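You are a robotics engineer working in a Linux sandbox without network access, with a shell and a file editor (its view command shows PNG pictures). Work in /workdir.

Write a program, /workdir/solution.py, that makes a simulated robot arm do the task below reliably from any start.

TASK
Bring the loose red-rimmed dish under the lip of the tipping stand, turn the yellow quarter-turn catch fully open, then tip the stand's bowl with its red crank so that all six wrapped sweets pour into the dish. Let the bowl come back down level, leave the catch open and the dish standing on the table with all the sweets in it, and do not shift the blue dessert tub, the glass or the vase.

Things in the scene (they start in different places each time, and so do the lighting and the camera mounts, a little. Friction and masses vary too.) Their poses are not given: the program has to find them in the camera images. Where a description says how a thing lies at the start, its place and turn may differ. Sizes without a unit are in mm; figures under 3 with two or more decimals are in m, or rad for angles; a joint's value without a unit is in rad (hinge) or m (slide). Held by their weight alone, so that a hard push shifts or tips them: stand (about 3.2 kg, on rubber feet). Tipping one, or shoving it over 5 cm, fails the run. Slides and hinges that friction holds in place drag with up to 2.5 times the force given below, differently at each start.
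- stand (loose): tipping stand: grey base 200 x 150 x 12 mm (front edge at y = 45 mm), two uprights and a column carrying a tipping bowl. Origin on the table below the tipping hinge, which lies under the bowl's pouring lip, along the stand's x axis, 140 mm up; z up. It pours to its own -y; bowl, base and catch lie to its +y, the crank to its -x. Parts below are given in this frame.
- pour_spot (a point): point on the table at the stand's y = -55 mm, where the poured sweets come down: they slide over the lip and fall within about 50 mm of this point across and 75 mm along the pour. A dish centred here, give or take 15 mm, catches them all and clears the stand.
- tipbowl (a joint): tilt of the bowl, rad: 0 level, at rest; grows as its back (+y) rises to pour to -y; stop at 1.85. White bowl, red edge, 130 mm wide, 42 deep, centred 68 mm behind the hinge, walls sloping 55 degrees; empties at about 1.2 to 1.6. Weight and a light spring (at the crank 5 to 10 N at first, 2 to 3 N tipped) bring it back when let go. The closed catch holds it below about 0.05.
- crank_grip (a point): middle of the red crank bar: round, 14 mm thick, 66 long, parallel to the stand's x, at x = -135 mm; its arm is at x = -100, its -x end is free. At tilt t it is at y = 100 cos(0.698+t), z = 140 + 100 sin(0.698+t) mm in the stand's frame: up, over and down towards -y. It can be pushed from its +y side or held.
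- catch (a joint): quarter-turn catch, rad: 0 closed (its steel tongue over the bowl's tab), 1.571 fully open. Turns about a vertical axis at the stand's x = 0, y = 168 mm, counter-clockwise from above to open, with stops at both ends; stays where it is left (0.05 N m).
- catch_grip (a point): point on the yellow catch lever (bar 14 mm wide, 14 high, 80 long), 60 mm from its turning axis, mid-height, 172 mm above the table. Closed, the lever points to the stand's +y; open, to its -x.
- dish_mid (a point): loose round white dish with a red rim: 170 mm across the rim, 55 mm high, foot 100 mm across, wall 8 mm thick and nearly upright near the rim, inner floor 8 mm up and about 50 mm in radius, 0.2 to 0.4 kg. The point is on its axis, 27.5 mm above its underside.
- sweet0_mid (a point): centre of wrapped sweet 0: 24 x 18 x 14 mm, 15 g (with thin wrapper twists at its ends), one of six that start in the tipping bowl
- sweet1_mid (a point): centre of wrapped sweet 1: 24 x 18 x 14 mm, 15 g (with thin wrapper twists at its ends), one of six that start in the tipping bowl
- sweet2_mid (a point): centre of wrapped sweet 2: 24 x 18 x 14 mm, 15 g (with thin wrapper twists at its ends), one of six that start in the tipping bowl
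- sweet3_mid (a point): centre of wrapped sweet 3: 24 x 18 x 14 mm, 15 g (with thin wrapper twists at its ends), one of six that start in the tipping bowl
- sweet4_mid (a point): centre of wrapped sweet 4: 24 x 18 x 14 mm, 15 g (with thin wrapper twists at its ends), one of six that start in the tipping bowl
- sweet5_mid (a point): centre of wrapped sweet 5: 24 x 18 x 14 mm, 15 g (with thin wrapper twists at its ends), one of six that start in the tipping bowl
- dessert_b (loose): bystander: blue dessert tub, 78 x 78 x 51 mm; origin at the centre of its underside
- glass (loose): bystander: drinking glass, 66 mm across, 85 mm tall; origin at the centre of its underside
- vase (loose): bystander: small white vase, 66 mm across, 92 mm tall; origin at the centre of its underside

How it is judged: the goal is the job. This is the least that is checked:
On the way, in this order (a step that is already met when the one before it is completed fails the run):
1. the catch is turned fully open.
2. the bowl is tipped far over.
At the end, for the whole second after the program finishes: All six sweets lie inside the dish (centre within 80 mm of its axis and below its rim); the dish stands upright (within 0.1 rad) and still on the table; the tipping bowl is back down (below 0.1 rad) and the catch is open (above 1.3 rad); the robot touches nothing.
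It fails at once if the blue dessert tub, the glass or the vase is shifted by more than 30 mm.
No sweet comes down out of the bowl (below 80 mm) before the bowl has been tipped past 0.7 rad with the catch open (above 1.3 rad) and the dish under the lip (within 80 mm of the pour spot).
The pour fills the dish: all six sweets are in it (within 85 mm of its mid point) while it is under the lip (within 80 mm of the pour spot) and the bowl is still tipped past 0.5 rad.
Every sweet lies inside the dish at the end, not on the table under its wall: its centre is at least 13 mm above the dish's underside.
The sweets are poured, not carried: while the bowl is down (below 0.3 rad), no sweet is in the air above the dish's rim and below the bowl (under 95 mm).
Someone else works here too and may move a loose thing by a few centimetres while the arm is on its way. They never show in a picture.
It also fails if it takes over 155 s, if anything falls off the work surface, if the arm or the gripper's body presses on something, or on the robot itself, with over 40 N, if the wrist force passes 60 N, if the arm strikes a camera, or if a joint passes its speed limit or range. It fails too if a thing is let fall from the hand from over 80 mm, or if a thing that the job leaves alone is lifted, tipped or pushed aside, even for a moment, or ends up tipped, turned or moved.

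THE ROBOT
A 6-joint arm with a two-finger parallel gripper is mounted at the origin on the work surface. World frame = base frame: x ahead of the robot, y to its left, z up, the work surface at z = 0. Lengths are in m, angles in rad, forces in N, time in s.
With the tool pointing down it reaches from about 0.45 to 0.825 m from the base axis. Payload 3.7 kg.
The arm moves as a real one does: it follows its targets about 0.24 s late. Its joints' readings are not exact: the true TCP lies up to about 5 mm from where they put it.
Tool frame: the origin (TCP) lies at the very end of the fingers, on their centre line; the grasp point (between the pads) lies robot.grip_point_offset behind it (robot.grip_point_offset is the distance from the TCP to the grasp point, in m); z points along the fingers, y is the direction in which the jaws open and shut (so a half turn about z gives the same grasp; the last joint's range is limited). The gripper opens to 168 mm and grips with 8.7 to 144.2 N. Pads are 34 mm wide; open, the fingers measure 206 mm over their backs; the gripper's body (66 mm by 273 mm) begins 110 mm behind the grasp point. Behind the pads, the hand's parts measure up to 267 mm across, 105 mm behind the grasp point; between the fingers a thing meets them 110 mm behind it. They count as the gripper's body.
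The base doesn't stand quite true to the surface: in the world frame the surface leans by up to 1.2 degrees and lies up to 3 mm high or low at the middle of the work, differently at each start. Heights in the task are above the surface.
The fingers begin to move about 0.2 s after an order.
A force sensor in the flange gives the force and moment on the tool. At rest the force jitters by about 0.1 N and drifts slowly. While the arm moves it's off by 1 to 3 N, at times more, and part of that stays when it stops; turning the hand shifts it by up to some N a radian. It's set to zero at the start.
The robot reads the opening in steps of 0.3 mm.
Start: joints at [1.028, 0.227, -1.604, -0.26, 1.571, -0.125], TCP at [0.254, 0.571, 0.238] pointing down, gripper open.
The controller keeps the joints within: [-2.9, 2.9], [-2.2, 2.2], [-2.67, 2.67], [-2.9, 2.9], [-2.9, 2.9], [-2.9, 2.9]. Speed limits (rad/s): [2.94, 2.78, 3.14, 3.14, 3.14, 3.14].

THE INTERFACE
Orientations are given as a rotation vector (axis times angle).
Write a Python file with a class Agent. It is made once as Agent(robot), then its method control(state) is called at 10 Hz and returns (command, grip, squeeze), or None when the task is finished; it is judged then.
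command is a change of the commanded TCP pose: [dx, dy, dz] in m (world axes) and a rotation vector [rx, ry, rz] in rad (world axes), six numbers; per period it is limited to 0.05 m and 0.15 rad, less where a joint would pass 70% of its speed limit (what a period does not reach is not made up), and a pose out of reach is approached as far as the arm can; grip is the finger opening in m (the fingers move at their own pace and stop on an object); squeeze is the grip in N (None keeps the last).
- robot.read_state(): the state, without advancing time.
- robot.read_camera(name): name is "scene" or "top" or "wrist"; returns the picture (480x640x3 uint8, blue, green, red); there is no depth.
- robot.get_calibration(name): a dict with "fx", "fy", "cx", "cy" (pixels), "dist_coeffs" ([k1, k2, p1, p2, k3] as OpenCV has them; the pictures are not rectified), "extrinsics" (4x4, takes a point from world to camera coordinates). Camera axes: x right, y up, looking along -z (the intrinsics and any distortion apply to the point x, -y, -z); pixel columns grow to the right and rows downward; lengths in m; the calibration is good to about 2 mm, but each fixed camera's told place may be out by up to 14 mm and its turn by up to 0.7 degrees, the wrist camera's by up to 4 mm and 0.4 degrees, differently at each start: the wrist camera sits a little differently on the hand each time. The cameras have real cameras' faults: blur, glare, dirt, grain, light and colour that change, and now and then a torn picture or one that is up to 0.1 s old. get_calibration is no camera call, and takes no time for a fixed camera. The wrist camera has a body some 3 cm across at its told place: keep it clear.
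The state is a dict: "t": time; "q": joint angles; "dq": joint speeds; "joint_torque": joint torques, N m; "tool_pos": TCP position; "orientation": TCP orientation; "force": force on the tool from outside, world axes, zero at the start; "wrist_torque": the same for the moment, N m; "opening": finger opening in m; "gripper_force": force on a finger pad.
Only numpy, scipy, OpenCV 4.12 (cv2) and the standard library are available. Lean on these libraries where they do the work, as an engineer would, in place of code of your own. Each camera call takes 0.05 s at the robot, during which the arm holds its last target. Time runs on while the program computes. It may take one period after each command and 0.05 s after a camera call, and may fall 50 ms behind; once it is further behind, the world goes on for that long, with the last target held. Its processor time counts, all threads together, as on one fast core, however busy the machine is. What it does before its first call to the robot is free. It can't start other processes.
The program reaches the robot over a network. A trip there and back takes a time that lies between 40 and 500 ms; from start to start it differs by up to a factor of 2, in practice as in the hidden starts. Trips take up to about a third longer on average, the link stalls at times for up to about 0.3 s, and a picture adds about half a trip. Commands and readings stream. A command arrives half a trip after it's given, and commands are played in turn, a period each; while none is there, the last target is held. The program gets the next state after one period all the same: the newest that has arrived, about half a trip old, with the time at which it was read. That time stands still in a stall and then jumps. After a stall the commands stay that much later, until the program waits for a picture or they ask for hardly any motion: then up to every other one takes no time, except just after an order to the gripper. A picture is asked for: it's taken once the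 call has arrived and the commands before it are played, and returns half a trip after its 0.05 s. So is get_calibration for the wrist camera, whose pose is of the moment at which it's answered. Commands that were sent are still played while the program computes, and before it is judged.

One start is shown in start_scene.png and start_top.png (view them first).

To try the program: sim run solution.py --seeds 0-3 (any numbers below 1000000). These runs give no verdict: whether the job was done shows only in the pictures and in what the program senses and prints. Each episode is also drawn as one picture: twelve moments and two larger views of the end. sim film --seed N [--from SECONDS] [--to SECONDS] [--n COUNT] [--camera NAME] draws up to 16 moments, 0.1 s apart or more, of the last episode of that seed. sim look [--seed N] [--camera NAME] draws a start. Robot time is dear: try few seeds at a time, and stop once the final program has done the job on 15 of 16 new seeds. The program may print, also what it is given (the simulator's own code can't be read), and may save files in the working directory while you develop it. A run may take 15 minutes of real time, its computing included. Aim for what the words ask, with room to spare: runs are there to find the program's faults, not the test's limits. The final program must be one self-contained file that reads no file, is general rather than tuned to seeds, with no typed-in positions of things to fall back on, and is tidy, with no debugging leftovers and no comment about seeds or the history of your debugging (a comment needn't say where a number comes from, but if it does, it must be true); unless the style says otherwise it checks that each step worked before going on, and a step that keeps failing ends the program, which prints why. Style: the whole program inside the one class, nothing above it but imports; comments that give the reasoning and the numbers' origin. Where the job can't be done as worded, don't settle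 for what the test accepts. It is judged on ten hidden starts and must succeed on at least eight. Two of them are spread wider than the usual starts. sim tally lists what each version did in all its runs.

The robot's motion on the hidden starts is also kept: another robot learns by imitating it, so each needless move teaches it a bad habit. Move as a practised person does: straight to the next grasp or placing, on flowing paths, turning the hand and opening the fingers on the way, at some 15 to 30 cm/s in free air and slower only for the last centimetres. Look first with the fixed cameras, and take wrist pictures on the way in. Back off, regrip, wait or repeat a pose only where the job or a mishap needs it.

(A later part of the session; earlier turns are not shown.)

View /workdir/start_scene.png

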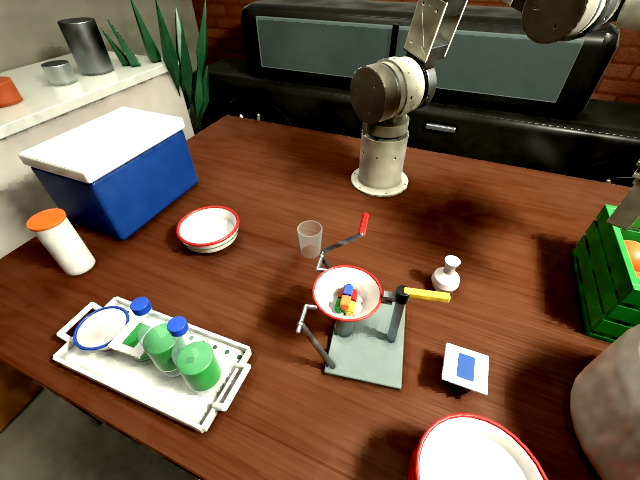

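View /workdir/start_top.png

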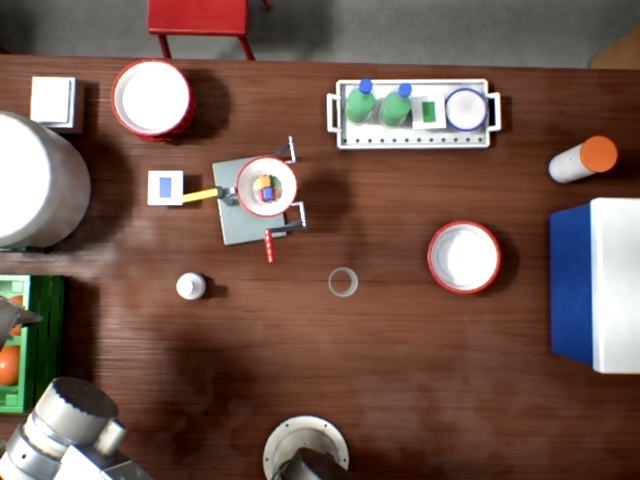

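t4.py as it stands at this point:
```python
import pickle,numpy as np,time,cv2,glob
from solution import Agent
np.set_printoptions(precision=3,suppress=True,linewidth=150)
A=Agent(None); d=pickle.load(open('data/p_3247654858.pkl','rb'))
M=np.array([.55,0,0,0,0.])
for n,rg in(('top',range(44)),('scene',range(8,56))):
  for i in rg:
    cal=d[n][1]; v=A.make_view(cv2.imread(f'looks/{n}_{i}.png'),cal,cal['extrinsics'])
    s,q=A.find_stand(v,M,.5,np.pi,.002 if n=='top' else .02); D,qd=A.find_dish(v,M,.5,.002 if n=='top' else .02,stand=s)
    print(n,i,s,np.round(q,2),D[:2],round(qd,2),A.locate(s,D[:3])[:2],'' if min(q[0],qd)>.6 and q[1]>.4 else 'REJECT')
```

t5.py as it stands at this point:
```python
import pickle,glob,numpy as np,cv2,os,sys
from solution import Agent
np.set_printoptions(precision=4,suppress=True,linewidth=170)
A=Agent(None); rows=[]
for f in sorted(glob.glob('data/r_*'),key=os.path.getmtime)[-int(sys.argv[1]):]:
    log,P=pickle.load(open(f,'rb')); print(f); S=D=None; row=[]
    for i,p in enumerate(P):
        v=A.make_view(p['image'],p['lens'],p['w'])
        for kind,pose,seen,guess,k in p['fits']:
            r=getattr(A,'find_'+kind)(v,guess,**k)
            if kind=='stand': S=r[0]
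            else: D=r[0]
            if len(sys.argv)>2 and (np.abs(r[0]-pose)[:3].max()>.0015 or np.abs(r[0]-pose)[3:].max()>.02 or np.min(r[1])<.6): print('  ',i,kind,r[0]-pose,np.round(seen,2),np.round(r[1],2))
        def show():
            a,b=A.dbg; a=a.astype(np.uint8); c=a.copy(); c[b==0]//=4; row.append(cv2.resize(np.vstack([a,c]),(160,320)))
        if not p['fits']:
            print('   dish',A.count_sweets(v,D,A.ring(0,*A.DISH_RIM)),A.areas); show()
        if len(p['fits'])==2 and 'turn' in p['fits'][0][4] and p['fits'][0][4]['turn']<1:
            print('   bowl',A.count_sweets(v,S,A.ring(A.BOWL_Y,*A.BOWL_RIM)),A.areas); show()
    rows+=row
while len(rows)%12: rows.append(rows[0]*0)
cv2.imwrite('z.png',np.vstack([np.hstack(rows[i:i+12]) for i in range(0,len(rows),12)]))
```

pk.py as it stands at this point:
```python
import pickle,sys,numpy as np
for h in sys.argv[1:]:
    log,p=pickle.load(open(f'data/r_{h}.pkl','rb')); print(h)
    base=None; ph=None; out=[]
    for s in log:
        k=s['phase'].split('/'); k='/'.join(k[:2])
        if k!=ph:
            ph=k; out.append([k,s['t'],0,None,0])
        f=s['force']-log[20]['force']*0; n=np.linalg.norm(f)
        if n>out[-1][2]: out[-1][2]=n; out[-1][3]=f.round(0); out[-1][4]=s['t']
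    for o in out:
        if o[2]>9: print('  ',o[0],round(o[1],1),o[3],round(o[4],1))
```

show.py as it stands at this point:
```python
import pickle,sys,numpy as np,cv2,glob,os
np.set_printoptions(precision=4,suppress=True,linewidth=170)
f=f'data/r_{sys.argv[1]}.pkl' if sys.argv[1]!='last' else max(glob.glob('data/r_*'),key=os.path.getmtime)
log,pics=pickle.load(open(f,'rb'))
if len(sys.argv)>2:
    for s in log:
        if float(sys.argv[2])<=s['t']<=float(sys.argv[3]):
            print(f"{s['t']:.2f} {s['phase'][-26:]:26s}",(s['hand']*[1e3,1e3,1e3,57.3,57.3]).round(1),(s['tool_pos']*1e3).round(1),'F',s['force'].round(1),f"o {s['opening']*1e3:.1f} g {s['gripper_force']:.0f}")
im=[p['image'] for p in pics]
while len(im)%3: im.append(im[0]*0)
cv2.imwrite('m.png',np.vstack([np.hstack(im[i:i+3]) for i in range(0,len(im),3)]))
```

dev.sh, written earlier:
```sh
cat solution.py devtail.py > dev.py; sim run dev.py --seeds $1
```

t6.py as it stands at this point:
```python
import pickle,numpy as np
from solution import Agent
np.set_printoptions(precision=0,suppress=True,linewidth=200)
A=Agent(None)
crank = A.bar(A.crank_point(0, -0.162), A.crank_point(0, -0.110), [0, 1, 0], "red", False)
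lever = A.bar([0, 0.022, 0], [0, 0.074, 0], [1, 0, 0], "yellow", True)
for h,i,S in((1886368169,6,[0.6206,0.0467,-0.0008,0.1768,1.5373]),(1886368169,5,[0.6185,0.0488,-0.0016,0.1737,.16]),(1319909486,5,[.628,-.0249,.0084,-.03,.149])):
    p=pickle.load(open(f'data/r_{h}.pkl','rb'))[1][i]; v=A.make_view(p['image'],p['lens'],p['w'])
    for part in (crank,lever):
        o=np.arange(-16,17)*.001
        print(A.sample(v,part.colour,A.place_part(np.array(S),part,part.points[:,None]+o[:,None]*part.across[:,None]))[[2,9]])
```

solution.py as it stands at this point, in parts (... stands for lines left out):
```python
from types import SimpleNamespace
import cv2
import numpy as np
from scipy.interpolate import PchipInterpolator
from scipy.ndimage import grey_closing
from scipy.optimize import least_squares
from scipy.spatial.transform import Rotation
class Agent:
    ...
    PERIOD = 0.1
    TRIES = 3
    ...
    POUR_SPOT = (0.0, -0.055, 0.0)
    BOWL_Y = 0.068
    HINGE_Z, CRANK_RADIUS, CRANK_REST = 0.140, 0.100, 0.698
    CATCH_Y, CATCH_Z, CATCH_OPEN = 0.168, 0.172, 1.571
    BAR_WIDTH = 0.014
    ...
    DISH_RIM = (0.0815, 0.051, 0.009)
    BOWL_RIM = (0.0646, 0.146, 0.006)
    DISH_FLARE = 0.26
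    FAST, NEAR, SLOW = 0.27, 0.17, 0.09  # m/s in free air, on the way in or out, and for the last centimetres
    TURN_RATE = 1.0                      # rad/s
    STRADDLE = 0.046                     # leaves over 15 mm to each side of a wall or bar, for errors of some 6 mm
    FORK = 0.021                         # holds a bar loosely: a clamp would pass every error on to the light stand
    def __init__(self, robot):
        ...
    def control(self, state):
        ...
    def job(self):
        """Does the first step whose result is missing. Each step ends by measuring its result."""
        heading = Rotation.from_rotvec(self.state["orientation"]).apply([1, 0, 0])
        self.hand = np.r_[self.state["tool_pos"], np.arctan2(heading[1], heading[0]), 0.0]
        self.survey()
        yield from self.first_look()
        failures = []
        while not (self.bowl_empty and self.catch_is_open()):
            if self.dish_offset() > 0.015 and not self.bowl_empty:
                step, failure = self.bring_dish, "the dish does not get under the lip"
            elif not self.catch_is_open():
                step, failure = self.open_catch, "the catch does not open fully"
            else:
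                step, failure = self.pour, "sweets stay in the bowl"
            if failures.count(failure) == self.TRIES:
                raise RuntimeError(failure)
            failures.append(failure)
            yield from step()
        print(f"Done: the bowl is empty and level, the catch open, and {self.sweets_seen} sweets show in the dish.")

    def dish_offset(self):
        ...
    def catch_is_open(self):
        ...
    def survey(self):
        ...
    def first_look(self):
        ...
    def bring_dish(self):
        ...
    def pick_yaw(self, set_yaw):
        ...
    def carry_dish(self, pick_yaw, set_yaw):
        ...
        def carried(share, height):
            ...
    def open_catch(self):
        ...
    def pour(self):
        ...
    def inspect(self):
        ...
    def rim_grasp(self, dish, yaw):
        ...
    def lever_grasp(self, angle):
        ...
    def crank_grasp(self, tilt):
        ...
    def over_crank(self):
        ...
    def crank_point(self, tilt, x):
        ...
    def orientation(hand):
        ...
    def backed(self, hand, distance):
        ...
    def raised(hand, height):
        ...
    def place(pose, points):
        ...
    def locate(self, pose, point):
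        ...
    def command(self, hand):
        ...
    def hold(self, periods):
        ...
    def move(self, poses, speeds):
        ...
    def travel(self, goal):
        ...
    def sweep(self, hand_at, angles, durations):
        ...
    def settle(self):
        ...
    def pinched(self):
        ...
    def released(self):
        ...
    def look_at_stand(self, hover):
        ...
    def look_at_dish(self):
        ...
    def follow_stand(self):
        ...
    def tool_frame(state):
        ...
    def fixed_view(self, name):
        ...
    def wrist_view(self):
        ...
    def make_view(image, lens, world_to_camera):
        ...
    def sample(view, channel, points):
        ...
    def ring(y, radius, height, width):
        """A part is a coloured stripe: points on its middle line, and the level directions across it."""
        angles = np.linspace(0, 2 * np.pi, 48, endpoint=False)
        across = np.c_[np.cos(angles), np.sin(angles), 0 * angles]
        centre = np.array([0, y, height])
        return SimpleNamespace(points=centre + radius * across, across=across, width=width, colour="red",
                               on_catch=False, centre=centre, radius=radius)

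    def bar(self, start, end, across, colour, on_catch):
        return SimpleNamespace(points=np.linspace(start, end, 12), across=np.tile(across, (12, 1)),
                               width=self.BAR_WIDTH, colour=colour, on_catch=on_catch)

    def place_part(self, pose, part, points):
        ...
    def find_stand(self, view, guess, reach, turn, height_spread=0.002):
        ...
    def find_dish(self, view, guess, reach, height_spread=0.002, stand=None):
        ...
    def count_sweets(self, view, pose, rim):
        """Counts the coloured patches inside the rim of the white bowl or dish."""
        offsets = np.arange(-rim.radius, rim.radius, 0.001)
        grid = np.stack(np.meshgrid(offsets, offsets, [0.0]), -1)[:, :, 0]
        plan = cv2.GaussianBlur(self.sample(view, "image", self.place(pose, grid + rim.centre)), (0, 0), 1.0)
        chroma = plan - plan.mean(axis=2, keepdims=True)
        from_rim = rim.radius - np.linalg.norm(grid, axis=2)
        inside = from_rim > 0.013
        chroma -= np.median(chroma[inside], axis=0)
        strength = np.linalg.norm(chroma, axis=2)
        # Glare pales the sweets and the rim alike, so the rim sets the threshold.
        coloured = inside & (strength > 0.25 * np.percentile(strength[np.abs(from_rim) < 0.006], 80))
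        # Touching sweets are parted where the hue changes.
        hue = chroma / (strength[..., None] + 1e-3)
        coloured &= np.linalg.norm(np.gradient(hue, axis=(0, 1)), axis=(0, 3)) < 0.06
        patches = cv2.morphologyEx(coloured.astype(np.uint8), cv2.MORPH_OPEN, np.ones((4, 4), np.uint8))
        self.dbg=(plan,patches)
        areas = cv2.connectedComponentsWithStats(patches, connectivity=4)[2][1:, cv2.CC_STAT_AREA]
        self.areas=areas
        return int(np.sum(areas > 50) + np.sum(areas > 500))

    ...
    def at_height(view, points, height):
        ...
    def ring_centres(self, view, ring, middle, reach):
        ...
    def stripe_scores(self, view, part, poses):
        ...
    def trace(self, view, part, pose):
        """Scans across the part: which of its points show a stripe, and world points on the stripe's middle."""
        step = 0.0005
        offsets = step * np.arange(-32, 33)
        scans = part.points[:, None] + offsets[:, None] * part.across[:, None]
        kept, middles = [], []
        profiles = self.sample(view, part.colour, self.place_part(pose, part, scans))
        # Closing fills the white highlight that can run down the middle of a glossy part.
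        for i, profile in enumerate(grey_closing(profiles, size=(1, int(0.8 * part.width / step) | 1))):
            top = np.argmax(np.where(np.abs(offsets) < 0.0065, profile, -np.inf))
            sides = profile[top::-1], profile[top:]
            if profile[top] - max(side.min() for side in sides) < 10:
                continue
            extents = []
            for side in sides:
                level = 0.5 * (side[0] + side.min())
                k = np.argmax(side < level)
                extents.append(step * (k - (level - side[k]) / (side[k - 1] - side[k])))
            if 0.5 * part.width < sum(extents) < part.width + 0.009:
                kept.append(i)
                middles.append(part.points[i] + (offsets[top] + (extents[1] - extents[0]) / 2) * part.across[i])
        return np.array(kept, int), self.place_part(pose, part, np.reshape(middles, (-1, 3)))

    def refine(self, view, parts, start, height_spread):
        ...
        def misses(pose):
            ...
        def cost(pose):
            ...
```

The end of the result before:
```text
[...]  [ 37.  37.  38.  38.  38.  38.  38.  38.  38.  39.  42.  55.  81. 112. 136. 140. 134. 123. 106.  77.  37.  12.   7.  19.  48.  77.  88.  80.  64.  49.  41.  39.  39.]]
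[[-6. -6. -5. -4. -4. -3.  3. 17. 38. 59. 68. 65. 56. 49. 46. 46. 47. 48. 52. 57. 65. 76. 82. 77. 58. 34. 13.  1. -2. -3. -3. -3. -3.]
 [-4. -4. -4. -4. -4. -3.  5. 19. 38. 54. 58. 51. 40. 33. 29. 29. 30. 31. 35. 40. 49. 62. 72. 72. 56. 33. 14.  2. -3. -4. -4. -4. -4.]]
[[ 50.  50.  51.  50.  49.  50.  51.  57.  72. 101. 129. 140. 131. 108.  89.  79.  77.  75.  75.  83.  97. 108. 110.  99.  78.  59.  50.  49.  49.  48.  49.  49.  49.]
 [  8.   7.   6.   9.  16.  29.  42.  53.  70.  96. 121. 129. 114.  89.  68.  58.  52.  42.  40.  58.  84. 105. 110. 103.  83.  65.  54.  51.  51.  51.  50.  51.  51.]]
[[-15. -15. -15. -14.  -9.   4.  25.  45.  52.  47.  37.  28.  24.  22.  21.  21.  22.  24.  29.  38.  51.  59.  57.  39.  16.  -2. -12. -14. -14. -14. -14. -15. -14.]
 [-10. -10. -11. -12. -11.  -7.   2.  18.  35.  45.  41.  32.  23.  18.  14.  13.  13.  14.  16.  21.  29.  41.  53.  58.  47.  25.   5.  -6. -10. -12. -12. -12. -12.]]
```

```bash
cd /workdir; cat > ed.py <<'E'
s=open('solution.py').read()
def rep(a,b):
    global s
    assert s.count(a)==1,a
    s=s.replace(a,b)
rep("level = 0.5 * (side[0] + side.min())","level = side.min() + part.edge_level * (side[0] - side.min())")
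rep('''                               on_catch=False, centre''','''                               edge_level=0.5, on_catch=False, centre''')
rep('''        return SimpleNamespace(points=np.linspace(start, end, 12)''','''        """A bar's edges are taken at a quarter of its contrast, as the side beyond a highlight is pale."""
        return SimpleNamespace(points=np.linspace(start, end, 12)''')
rep("colour=colour, on_catch","colour=colour, edge_level=0.25, on_catch")
rep("step * np.arange(-32, 33)","step * np.arange(-36, 37)")
rep("if 0.5 * part.width < sum(extents) < part.width + 0.009:","if 0.45 * part.width < sum(extents) < part.width + 0.011:")
rep("strength > 0.25 *","strength > 0.33 *")
rep("np.sum(areas > 50) + np.sum(areas > 500)","np.sum(areas > 60) + np.sum(areas > 650)")
rep("inside = from_rim > 0.013","inside = from_rim > 0.014")
open('solution.py','w').write(s)
E
python3 ed.py; python3 t4.py | grep -E "REJ|scene (25|39)"; python3 t5.py 6 v
```

```text
top 11 [ 0.602 -0.085  0.001 -0.235  0.403] [0.33 1.   0.33] [ 0.44  -0.356] 0.79 [-0.094 -0.301] REJECT
scene 25 [ 0.567 -0.12  -0.045 -0.147  0.082] [0.96 1.   1.  ] [ 0.504 -0.271] 1.0 [-0.04  -0.159] 
scene 39 [ 0.594 -0.052 -0.038 -0.25   0.217] [0.96 1.   1.  ] [ 0.581 -0.255] 0.98 [ 0.038 -0.2  ] 
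data/r_3247654858.pkl
   bowl 5 [130  40 326 257 146 143]
   dish 6 [362 333 470 232 160 398]
   bowl 0 []
data/r_184106127.pkl
   0 stand [-0.0009  0.0002 -0.0005 -0.0134  0.0409] [1. 1. 1.] [1. 1. 1.]
   3 stand [-0.0005  0.0001 -0.0001 -0.0069  0.0201] [1. 1. 1.] [1. 1. 1.]
   bowl 4 [121 598 259 145]
   dish 6 [483 397 264 388 391 482]
   bowl 0 []
data/r_1319909486.pkl
   1 stand [-0.0007  0.      0.     -0.0114  0.0533] [0.71 0.75 0.75] [0.71 1.   1.  ]
   5 stand [-0.002   0.0002 -0.0008 -0.027   0.1011] [0.67 0.   0.  ] [0.67 1.   1.  ]
   6 stand [-0.0031  0.0003 -0.0013 -0.0421  0.314 ] [0.67 0.17 0.17] [0.67 1.   1.  ]
   7 stand [-0.0065  0.0001 -0.0007 -0.0939  0.4215] [0.67 0.   0.42] [0.67 1.   1.  ]
   8 stand [-0.0012  0.0004 -0.0015 -0.0137  0.1493] [0.69 0.08 0.25] [0.67 1.   1.  ]
   9 stand [-0.0044  0.0002 -0.0017 -0.0622  0.2631] [0.67 0.   0.25] [0.67 1.   1.  ]
   10 stand [-0.0022  0.0002 -0.0008 -0.0295  0.1019] [0.67 0.   0.  ] [0.67 1.   1.  ]
data/r_1886368169.pkl
   3 stand [-0.0001 -0.0001 -0.     -0.0024 -0.1358] [0.94 0.92 0.5 ] [0.9  0.75 1.  ]
   5 stand [-0.0018 -0.0002 -0.0006 -0.0249  0.1514] [0.71 0.75 0.58] [0.71 1.   1.  ]
   6 stand [-0.0017 -0.0003 -0.0001 -0.0256  0.0229] [0.85 0.75 0.92] [0.83 1.   1.  ]
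   bowl 5 [159  68 490 169  20 191  27]
   dish 5 [334 342  16 135 457 355]
   bowl 0 []
data/r_3007575530.pkl
   bowl 5 [105 267 368 185 132]
   dish 7 [364 112 662 324 450 294]
   bowl 0 []
data/r_2583051834.pkl
   0 stand [ 0.0001 -0.0003 -0.      0.      0.1567] [0.19 0.83 0.08] [0.19 0.83 0.  ]
   0 dish [-0.0001  0.0016  0.0061 -0.0107  0.    ] 0.79 0.77
   bowl 6 [126  76 296 266 211 131]
   dish 5 [478 821 240 543]
   bowl 0 []
```

```bash
cd /workdir; cat > ed.py <<'E'
s=open('solution.py').read()
def rep(a,b):
    global s
    assert s.count(a)==1,a
    s=s.replace(a,b)
rep('''        print(f"Done: the bowl is empty and level, the catch open, and {self.sweets_seen} sweets show in the dish.")
''','''        # A spilt sweet cannot be poured again, so a short count can only be reported.
        if self.sweets_seen < 6:
            raise RuntimeError(f"the bowl is empty, but only {self.sweets_seen} sweets show in the dish; "
                               "the rest are hidden under them or spilt")
        print("Done: six sweets are in the dish, the bowl is level and the catch is open.")
''')
open('solution.py','w').write(s)
E
python3 ed.py; sh dev.sh 24,37,50,25 2>&1 | tee o.txt; python3 t5.py 4;  python3 pk.py $(grep saved o.txt | awk '{print $2}')
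```

View /workdir/z.png

```text
seed 24: ran (43.13 s, 0.29 s of it while the program computed)
  peaks (forces smoothed over 0.04 s; joint_speed as a share of its limit): {'wrist_N': 15.05, 'joint_speed': 0.44}; upsets: ['dish was moved 35 mm at 6.8 s']
  printed:
    0.0 pic0 stand [ 0.6126 -0.0068 -0.0008 -0.0155  0.1048] [1. 1. 1.] dq 0.001 cpu 0.17
    0.0 pic0 dish [ 0.4915 -0.2263 -0.0061] 1.0 
    5.1 pic1 stand [ 0.629  -0.0197  0.0095 -0.0238  0.1085] [0.71 1.   1.  ] dq 0.001 cpu 0.05
    8.5 pic2 dish [ 0.4783 -0.2624  0.0045] 0.9 [-0.1449 -0.2462 -0.005 ]
    9.8 pic3 stand [ 0.6136 -0.0062 -0.0039 -0.0096  0.0915] [1. 1. 1.] dq 0.389 cpu 0.04
    15.0 pic4 dish [ 0.6303 -0.0718  0.0096] 0.65 [ 0.0026 -0.052   0.0001]
    18.9 pic5 stand [ 0.628  -0.0247  0.008  -0.0296  0.1509] [0.69 1.   1.  ] dq 0.002 cpu 0.07
    26.8 pic6 stand [ 0.6294 -0.0194  0.0077 -0.0205  1.5549] [0.83 1.   1.  ] dq 0.003 cpu 0.06
    26.8 pic6 dish [ 0.629  -0.0691  0.0088] 0.69 [ 0.0006 -0.0498  0.0011]
    41.5 pic8 stand [ 0.6295 -0.0191  0.008  -0.0195  1.557 ] [0.81 1.   1.  ] dq 0.002 cpu 0.06
    41.5 pic8 dish [ 0.6294 -0.0695  0.0066] 0.73 [ 0.0008 -0.0504 -0.0014]
    Done: six sweets are in the dish, the bowl is level and the catch is open.
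    saved 1319909486
seed 37: ran (42.18 s, 0.16 s of it while the program computed)
  peaks (forces smoothed over 0.04 s; joint_speed as a share of its limit): {'wrist_N': 14.31, 'joint_speed': 0.4}
  printed:
    0.0 pic0 stand [0.6215 0.0459 0.0163 0.1663 0.2172] [1. 1. 1.] dq 0.001 cpu 0.23
    0.0 pic0 dish [ 0.4768 -0.3695 -0.    ] 1.0 
    4.6 pic1 stand [ 0.6205  0.047  -0.001   0.1754  0.1583] [0.85 1.   1.  ] dq 0.002 cpu 0.05
    8.3 pic2 dish [ 0.4713 -0.3702  0.0086] 0.85 [-0.2197 -0.3847  0.0096]
    9.5 pic3 stand [0.6229 0.0446 0.0166 0.1733 0.2084] [0.88 1.   1.  ] dq 0.327 cpu 0.06
    15.4 pic4 dish [ 0.6331 -0.0069  0.0011] 0.69 [ 0.003  -0.0553  0.0021]
    19.1 pic5 stand [ 0.6167  0.0487 -0.002   0.1487  0.2236] [0.71 1.   1.  ] dq 0.002 cpu 0.04
    26.4 pic6 stand [ 0.6205  0.0474 -0.0008  0.1801  1.5322] [0.85 1.   1.  ] dq 0.002 cpu 0.04
    26.4 pic6 dish [ 0.6316 -0.0089  0.0051] 0.65 [ 0.0009 -0.0574  0.0059]
    40.6 pic8 stand [ 0.6205  0.0472 -0.0006  0.1802  1.5317] [0.85 1.   1.  ] dq 0.002 cpu 0.06
    40.6 pic8 dish [ 0.6319 -0.0102  0.0029] 0.73 [ 0.001  -0.0585  0.0035]
    Stopped at 40.6 s: the bowl is empty, but only 5 sweets show in the dish; the rest are hidden under them or spilt.
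    saved 1886368169
seed 50: ran (43.15 s, 0.32 s of it while the program computed)
  peaks (forces smoothed over 0.04 s; joint_speed as a share of its limit): {'wrist_N': 14.13, 'joint_speed': 0.41}
  printed:
    0.0 pic0 stand [ 0.5898  0.0584 -0.0198  0.2365  0.177 ] [1. 1. 1.] dq 0.000 cpu 0.19
    0.0 pic0 dish [ 0.523  -0.2991 -0.0201] 1.0 
    5.0 pic1 stand [0.6017 0.063  0.0033 0.2376 0.1472] [0.77 1.   1.  ] dq 0.002 cpu 0.05
    8.7 pic2 dish [ 0.5345 -0.2903  0.0018] 0.85 [-0.1485 -0.3276 -0.0015]
    10.0 pic3 stand [ 0.5905  0.0591 -0.0231  0.2397  0.1678] [0.98 1.   1.  ] dq 0.353 cpu 0.05
    15.4 pic4 dish [0.6167 0.0073 0.0046] 0.71 [ 0.0014 -0.0576  0.0013]
    19.3 pic5 stand [0.5971 0.0648 0.0015 0.2382 0.1708] [0.71 1.   1.  ] dq 0.001 cpu 0.04
    26.8 pic6 stand [0.6015 0.0635 0.002  0.2386 1.5525] [0.85 1.   1.  ] dq 0.001 cpu 0.06
    26.8 pic6 dish [0.6154 0.0069 0.0019] 0.71 [ 0.0001 -0.0583 -0.0001]
    41.5 pic8 stand [0.6016 0.0634 0.0024 0.239  1.5504] [0.85 1.   1.  ] dq 0.002 cpu 0.06
    41.5 pic8 dish [0.6153 0.0069 0.0021] 0.71 [ 0.     -0.0582 -0.0004]
    Stopped at 41.5 s: the bowl is empty, but only 5 sweets show in the dish; the rest are hidden under them or spilt.
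    saved 359022837
seed 25: ran (42.38 s, 0.17 s of it while the program computed)
  peaks (forces smoothed over 0.04 s; joint_speed as a share of its limit): {'wrist_N': 17.21, 'joint_speed': 0.47}
  printed:
    0.0 pic0 stand [ 0.5838 -0.1221 -0.0035 -0.06    0.088 ] [1. 1. 1.] dq 0.001 cpu 0.16
    0.0 pic0 dish [ 0.5386 -0.2766 -0.0004] 1.0 
    5.5 pic1 stand [ 0.5989 -0.1163  0.0035 -0.0604  0.0754] [0.73 1.   1.  ] dq 0.001 cpu 0.05
    8.7 pic2 dish [ 0.5531 -0.2728  0.008 ] 0.9 [-0.0363 -0.1589  0.0045]
    9.9 pic3 stand [ 0.5842 -0.122  -0.006  -0.0607  0.0897] [1. 1. 1.] dq 0.323 cpu 0.04
    14.3 pic4 dish [ 0.5952 -0.1679  0.0073] 0.69 [-0.0007 -0.0517  0.0038]
    18.1 pic5 stand [ 0.6018 -0.1171  0.0038 -0.0582  0.0812] [0.69 1.   1.  ] dq 0.002 cpu 0.04
    26.1 pic6 stand [ 0.599  -0.1159  0.0034 -0.0561  1.5434] [0.85 1.   1.  ] dq 0.001 cpu 0.04
    26.1 pic6 dish [ 0.5952 -0.1676  0.0069] 0.71 [-0.0009 -0.0518  0.0035]
    40.8 pic8 stand [ 0.5992 -0.1161  0.0035 -0.055   1.5418] [0.85 1.   1.  ] dq 0.002 cpu 0.07
    40.8 pic8 dish [ 0.5953 -0.1689  0.0058] 0.69 [-0.001  -0.053   0.0023]
    Done: six sweets are in the dish, the bowl is level and the catch is open.
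    saved 2633066325
seed 24 drawn, picture: /workdir/pics/film_15_24.png
seed 25 drawn, picture: /workdir/pics/film_15_25.png
seed 37 drawn, picture: /workdir/pics/film_15_37.png
seed 50 drawn, picture: /workdir/pics/film_15_50.png
4 run
data/r_359022837.pkl
   bowl 5 [ 96 313 315 159 129]
   dish 5 [863 413 404 136]
   bowl 0 []
data/r_1886368169.pkl
   bowl 5 [151  79 495 165  16 191]
   dish 5 [ 16 362 355 169 239 441]
   bowl 0 []
data/r_2633066325.pkl
   bowl 4 [ 20  24  56 284 344 136 161]
   dish 6 [378 339 290 308 305 381]
   bowl 0 []
data/r_1319909486.pkl
   bowl 5 [145 142 413 275 123]
   dish 6 [306 177  66 289 223 429]
   bowl 0 []
1319909486
   open_catch/hold 23.7 [ 4.  9. -4.] 23.8
   open_catch/inspect 23.9 [-2. 15.  5.] 24.5
   pour/sweep 28.4 [-2.  9.  2.] 29.9
1886368169
   bring_dish/look_at_dish 14.1 [-1.  1. 13.] 14.4
   open_catch/hold 23.6 [ 2. 11. -1.] 23.6
   open_catch/inspect 23.8 [-1. 15.  5.] 24.1
   pour/sweep 27.9 [-0. 10.  2.] 29.3
359022837
   open_catch/hold 23.8 [ 2.  9. -3.] 23.9
   open_catch/inspect 24.0 [-5. 13.  5.] 24.5
   pour/sweep 28.4 [2. 9. 1.] 29.9
2633066325
   bring_dish/look_at_dish 12.9 [-4.  1. 15.] 13.3
   open_catch/inspect 23.2 [-3. 17.  8.] 23.7
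   pour/sweep 27.6 [-1.  9.  3.] 28.9
```

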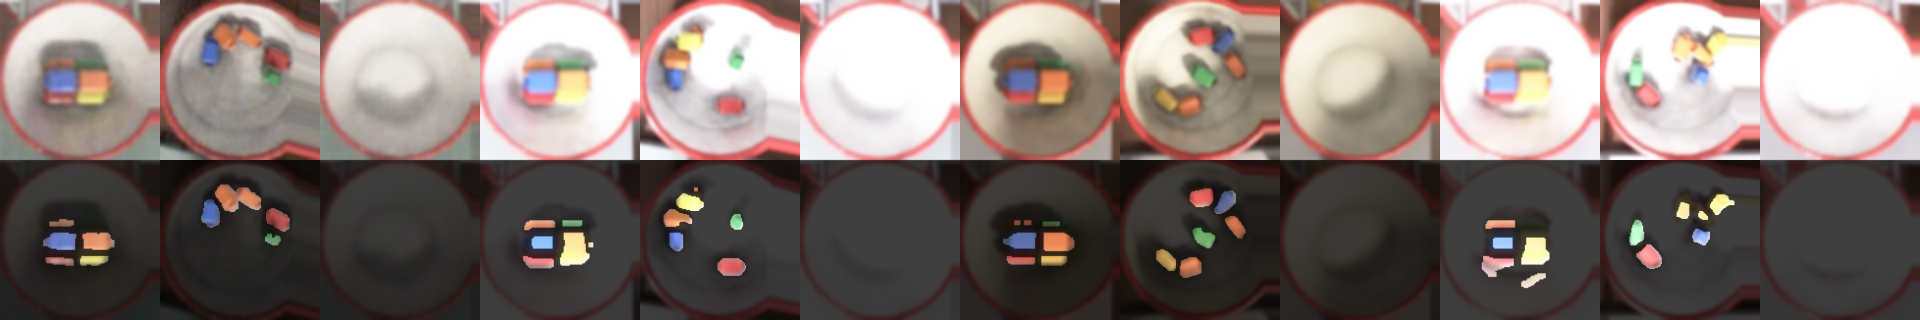

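```bash
cd /workdir; cat > ends.py <<'E'
import pickle,cv2,numpy as np,sys,re
t=open(sys.argv[1]).read(); im=[]
for seed,h in re.findall(r'seed (\d+): .*?saved (\d+)',t,re.S):
    log,p=pickle.load(open(f'data/r_{h}.pkl','rb'))
    f=re.search(rf'seed {seed} drawn, picture: (\S+)',t).group(1); F=cv2.imread(f)
    tip=[x for x in p if not x['fits']]
    a=cv2.resize((tip[-1] if tip else p[-1])['image'][:240,280:600],(400,300)); b=cv2.resize(F[675:675+270,190:550],(400,300)); 
    c=np.hstack([a,b]); cv2.putText(c,seed,(5,290),0,.8,(0,255,255),2); im.append(c)
if len(im)%2: im.append(im[0]*0)
cv2.imwrite('z.png',np.vstack([np.hstack(im[i:i+2]) for i in range(0,len(im),2)]))
E
python3 ends.py o.txt
```

View /workdir/z.png

View /workdir/pics/film_15_50.png

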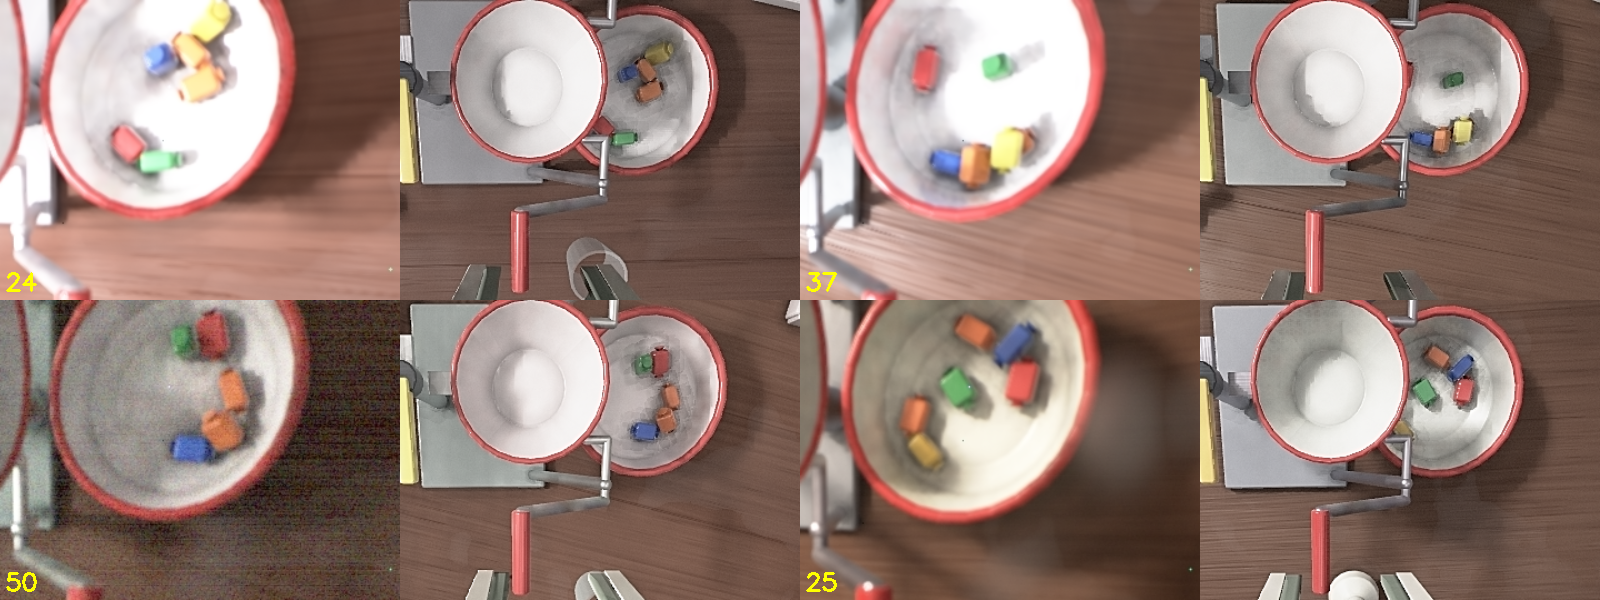

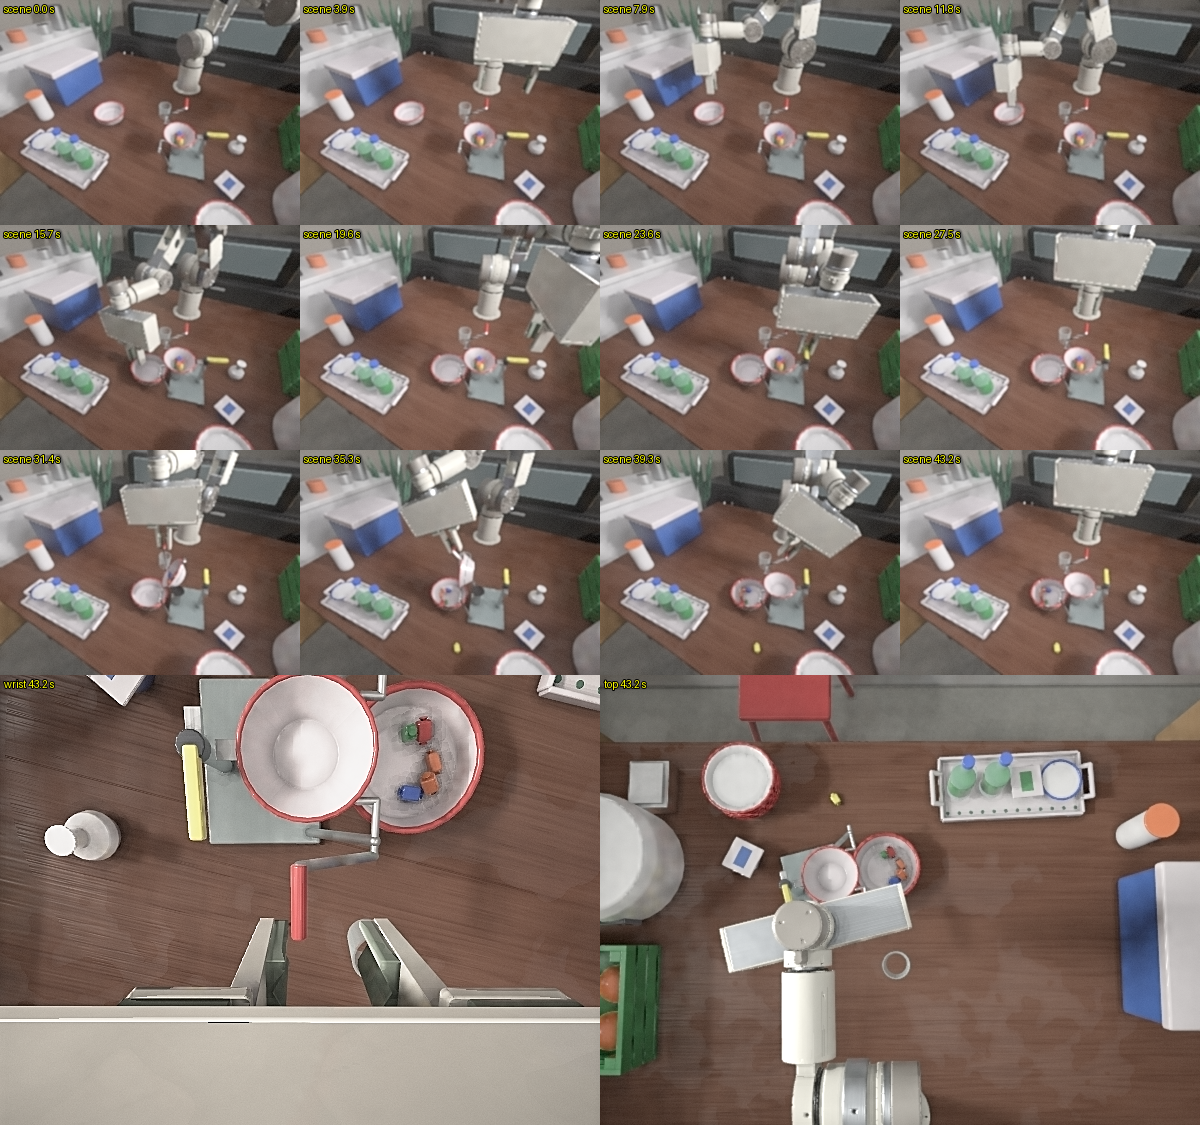

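```bash
cd /workdir; python3 show.py 359022837 30.5 36 | awk 'NR%3==0'; sim film --seed 50 --from 32.0 --to 35.0 --n 16 --camera wrist
```

View /workdir/pics/part_0_50.png

```text
30.79 pour/sweep                 [474.1   3.3 216.8  13.7  10.3] [469.4  24.6 221.7] F [4.1 5.3 0.7] o 21.0 g 2
31.09 pour/sweep                 [475.   -0.6 215.5  13.7  11.8] [471.8  13.5 219.7] F [1.7 5.4 3.2] o 21.0 g 1
31.38 pour/sweep                 [475.8  -3.9 214.1  13.7  13.1] [473.2   8.2 218.5] F [0.8 5.2 2.9] o 21.0 g 1
31.69 pour/sweep                 [476.5  -6.7 212.8  13.7  14.2] [474.5   3.2 217.1] F [0.9 4.2 2.8] o 21.0 g 1
31.99 pour/sweep                 [477.1  -9.3 211.5  13.7  15.2] [475.4  -0.7 215.8] F [1.5 4.6 3.3] o 21.0 g 1
32.29 pour/sweep                 [477.7 -11.5 210.2  13.7  16.2] [476.2  -3.9 214.4] F [2.1 4.2 2.9] o 21.0 g 1
32.58 pour/sweep                 [478.2 -13.7 209.   13.7  17.1] [476.8  -6.6 213.2] F [1.8 4.4 2.5] o 21.0 g 1
32.89 pour/sweep                 [478.7 -15.9 207.6  13.7  18. ] [477.4  -9.2 211.7] F [1.5 4.6 2.3] o 21.0 g 1
33.19 pour/sweep                 [479.3 -18.1 206.   13.7  19. ] [478.  -11.5 210.5] F [1.7 4.1 2.9] o 21.0 g 1
33.49 pour/sweep                 [479.9 -20.6 204.2  13.7  20.1] [478.5 -13.7 209.3] F [1.7 3.8 3.4] o 21.0 g 1
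33.79 pour/sweep                 [480.5 -23.3 202.1  13.7  21.4] [479.  -15.8 207.7] F [0.9 3.9 2.1] o 21.0 g 1
34.09 pour/sweep                 [481.3 -26.4 199.4  13.7  22.8] [479.6 -18.2 206.2] F [0.8 4.  2.3] o 21.0 g 1
34.39 pour/sweep                 [482.3 -30.6 195.2  13.7  25. ] [480.2 -20.7 204.4] F [1.  3.7 2.9] o 21.0 g 1
34.69 pour/sweep                 [483.2 -34.1 191.3  13.7  26.9] [480.9 -23.4 202.2] F [0.8 3.7 3.1] o 21.0 g 1
34.98 pour/settle/hold           [483.4 -34.9 190.2  13.7  27.3] [481.7 -26.6 199.3] F [0.5 3.8 3.4] o 21.0 g 1
35.29 pour/settle/hold           [483.4 -34.9 190.2  13.7  27.3] [482.7 -30.9 194.9] F [1.9 3.2 3.4] o 21.0 g 1
35.58 pour/sweep                 [483.3 -34.4 190.9  13.7  27. ] [483.4 -33.8 191.6] F [1.9 3.4 3.4] o 21.0 g 1
picture: /workdir/pics/part_1_50.png
```

```text
The path /workdir/pics/part_0_50.png does not exist. Please provide a valid path.
```

View /workdir/pics/part_1_50.png

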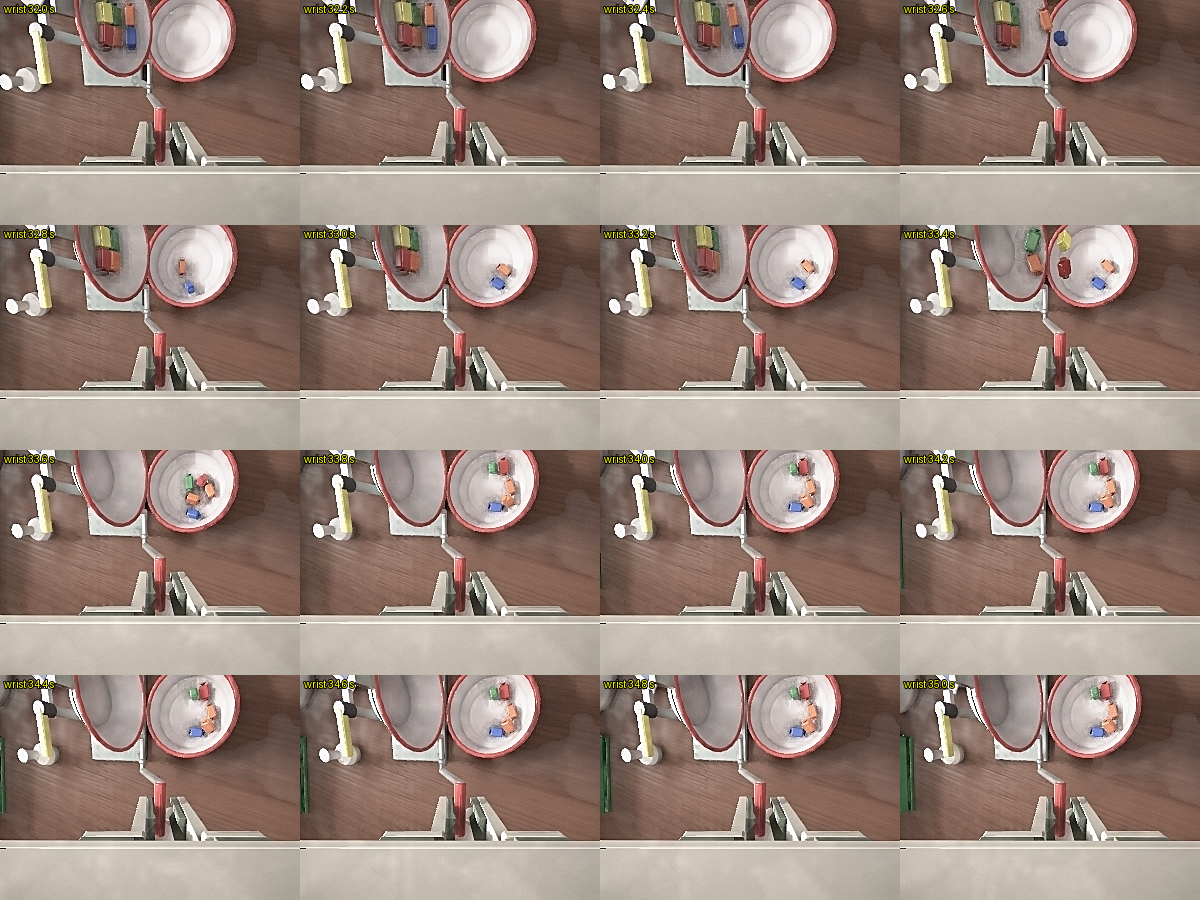

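```bash
cd /workdir; sim film --seed 50 --from 33.2 --to 33.7 --n 6 --camera scene;  sim film --seed 50 --from 33.2 --to 33.7 --n 6 --camera wrist
```

```text
picture: /workdir/pics/part_2_50.png
picture: /workdir/pics/part_3_50.png
```

View /workdir/pics/part_2_50.png

View /workdir/pics/part_3_50.png

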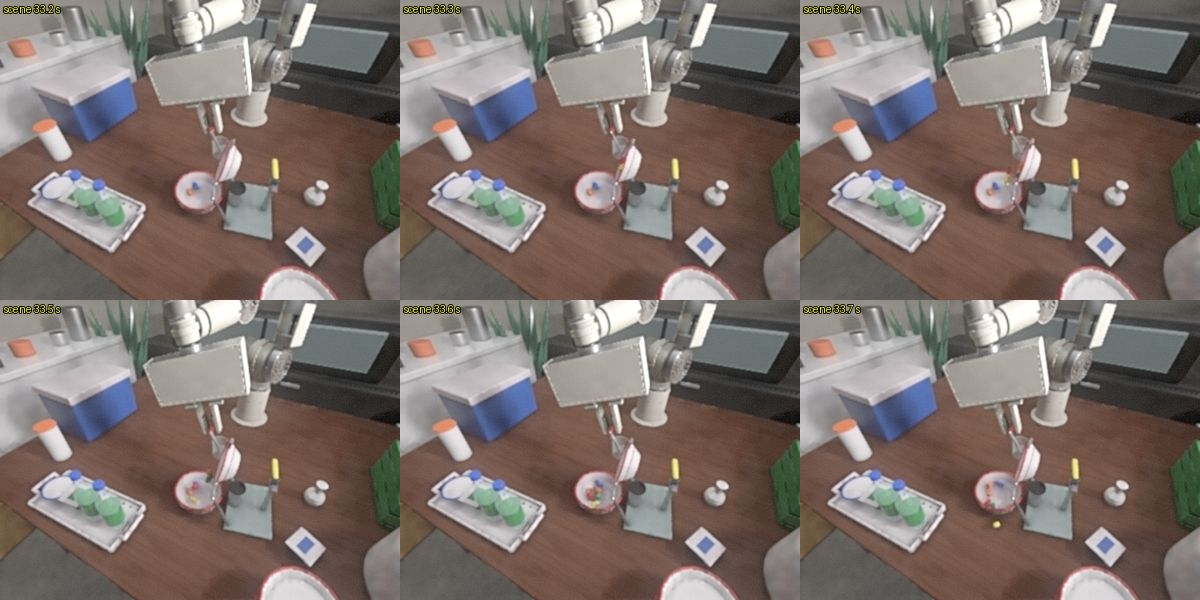

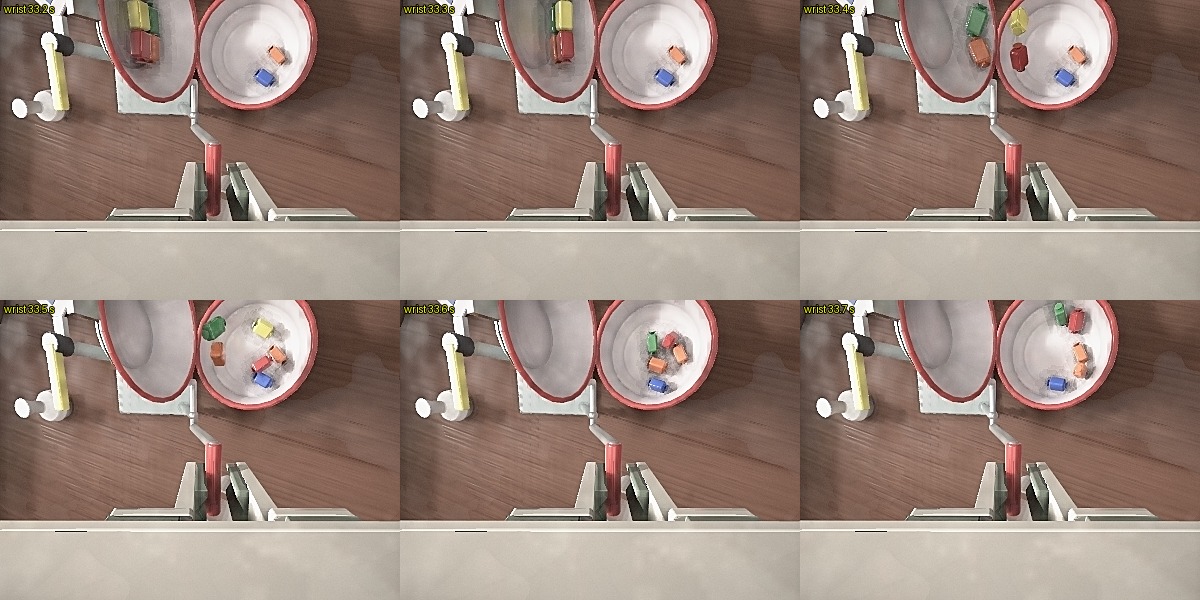

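```bash
cd /workdir; which gcc cc g++ clang tcc; for a in "24 32.4" "25 31.7" "37 31.9"; do set -- $a; sim film --seed $1 --from $2 --to $(python3 -c "print($2+1.5)") --n 16 --camera wrist; done; python3 -c "
import cv2,glob,os,numpy as np
fs=sorted(glob.glob('pics/part_*'),key=os.path.getmtime)[-3:]; R=[]
for f in fs:
    F=cv2.imread(f); t=[cv2.resize(F[225*(i//4):225*(i//4)+110,300*(i%4)+85:300*(i%4)+245],None,fx=1.5,fy=1.5,interpolation=cv2.INTER_CUBIC) for i in range(16)]
    R+=[np.hstack(t[:8]),np.hstack(t[8:])]
cv2.imwrite('z.png',np.vstack(R))"
```

View /workdir/z.png

```text
picture: /workdir/pics/part_4_24.png
picture: /workdir/pics/part_5_25.png
picture: /workdir/pics/part_6_37.png
which: no gcc in (/usr/local/sbin:/usr/local/bin:/usr/sbin:/usr/bin:/sbin:/bin)
which: no cc in (/usr/local/sbin:/usr/local/bin:/usr/sbin:/usr/bin:/sbin:/bin)
which: no g++ in (/usr/local/sbin:/usr/local/bin:/usr/sbin:/usr/bin:/sbin:/bin)
which: no clang in (/usr/local/sbin:/usr/local/bin:/usr/sbin:/usr/bin:/sbin:/bin)
which: no tcc in (/usr/local/sbin:/usr/local/bin:/usr/sbin:/usr/bin:/sbin:/bin)
```

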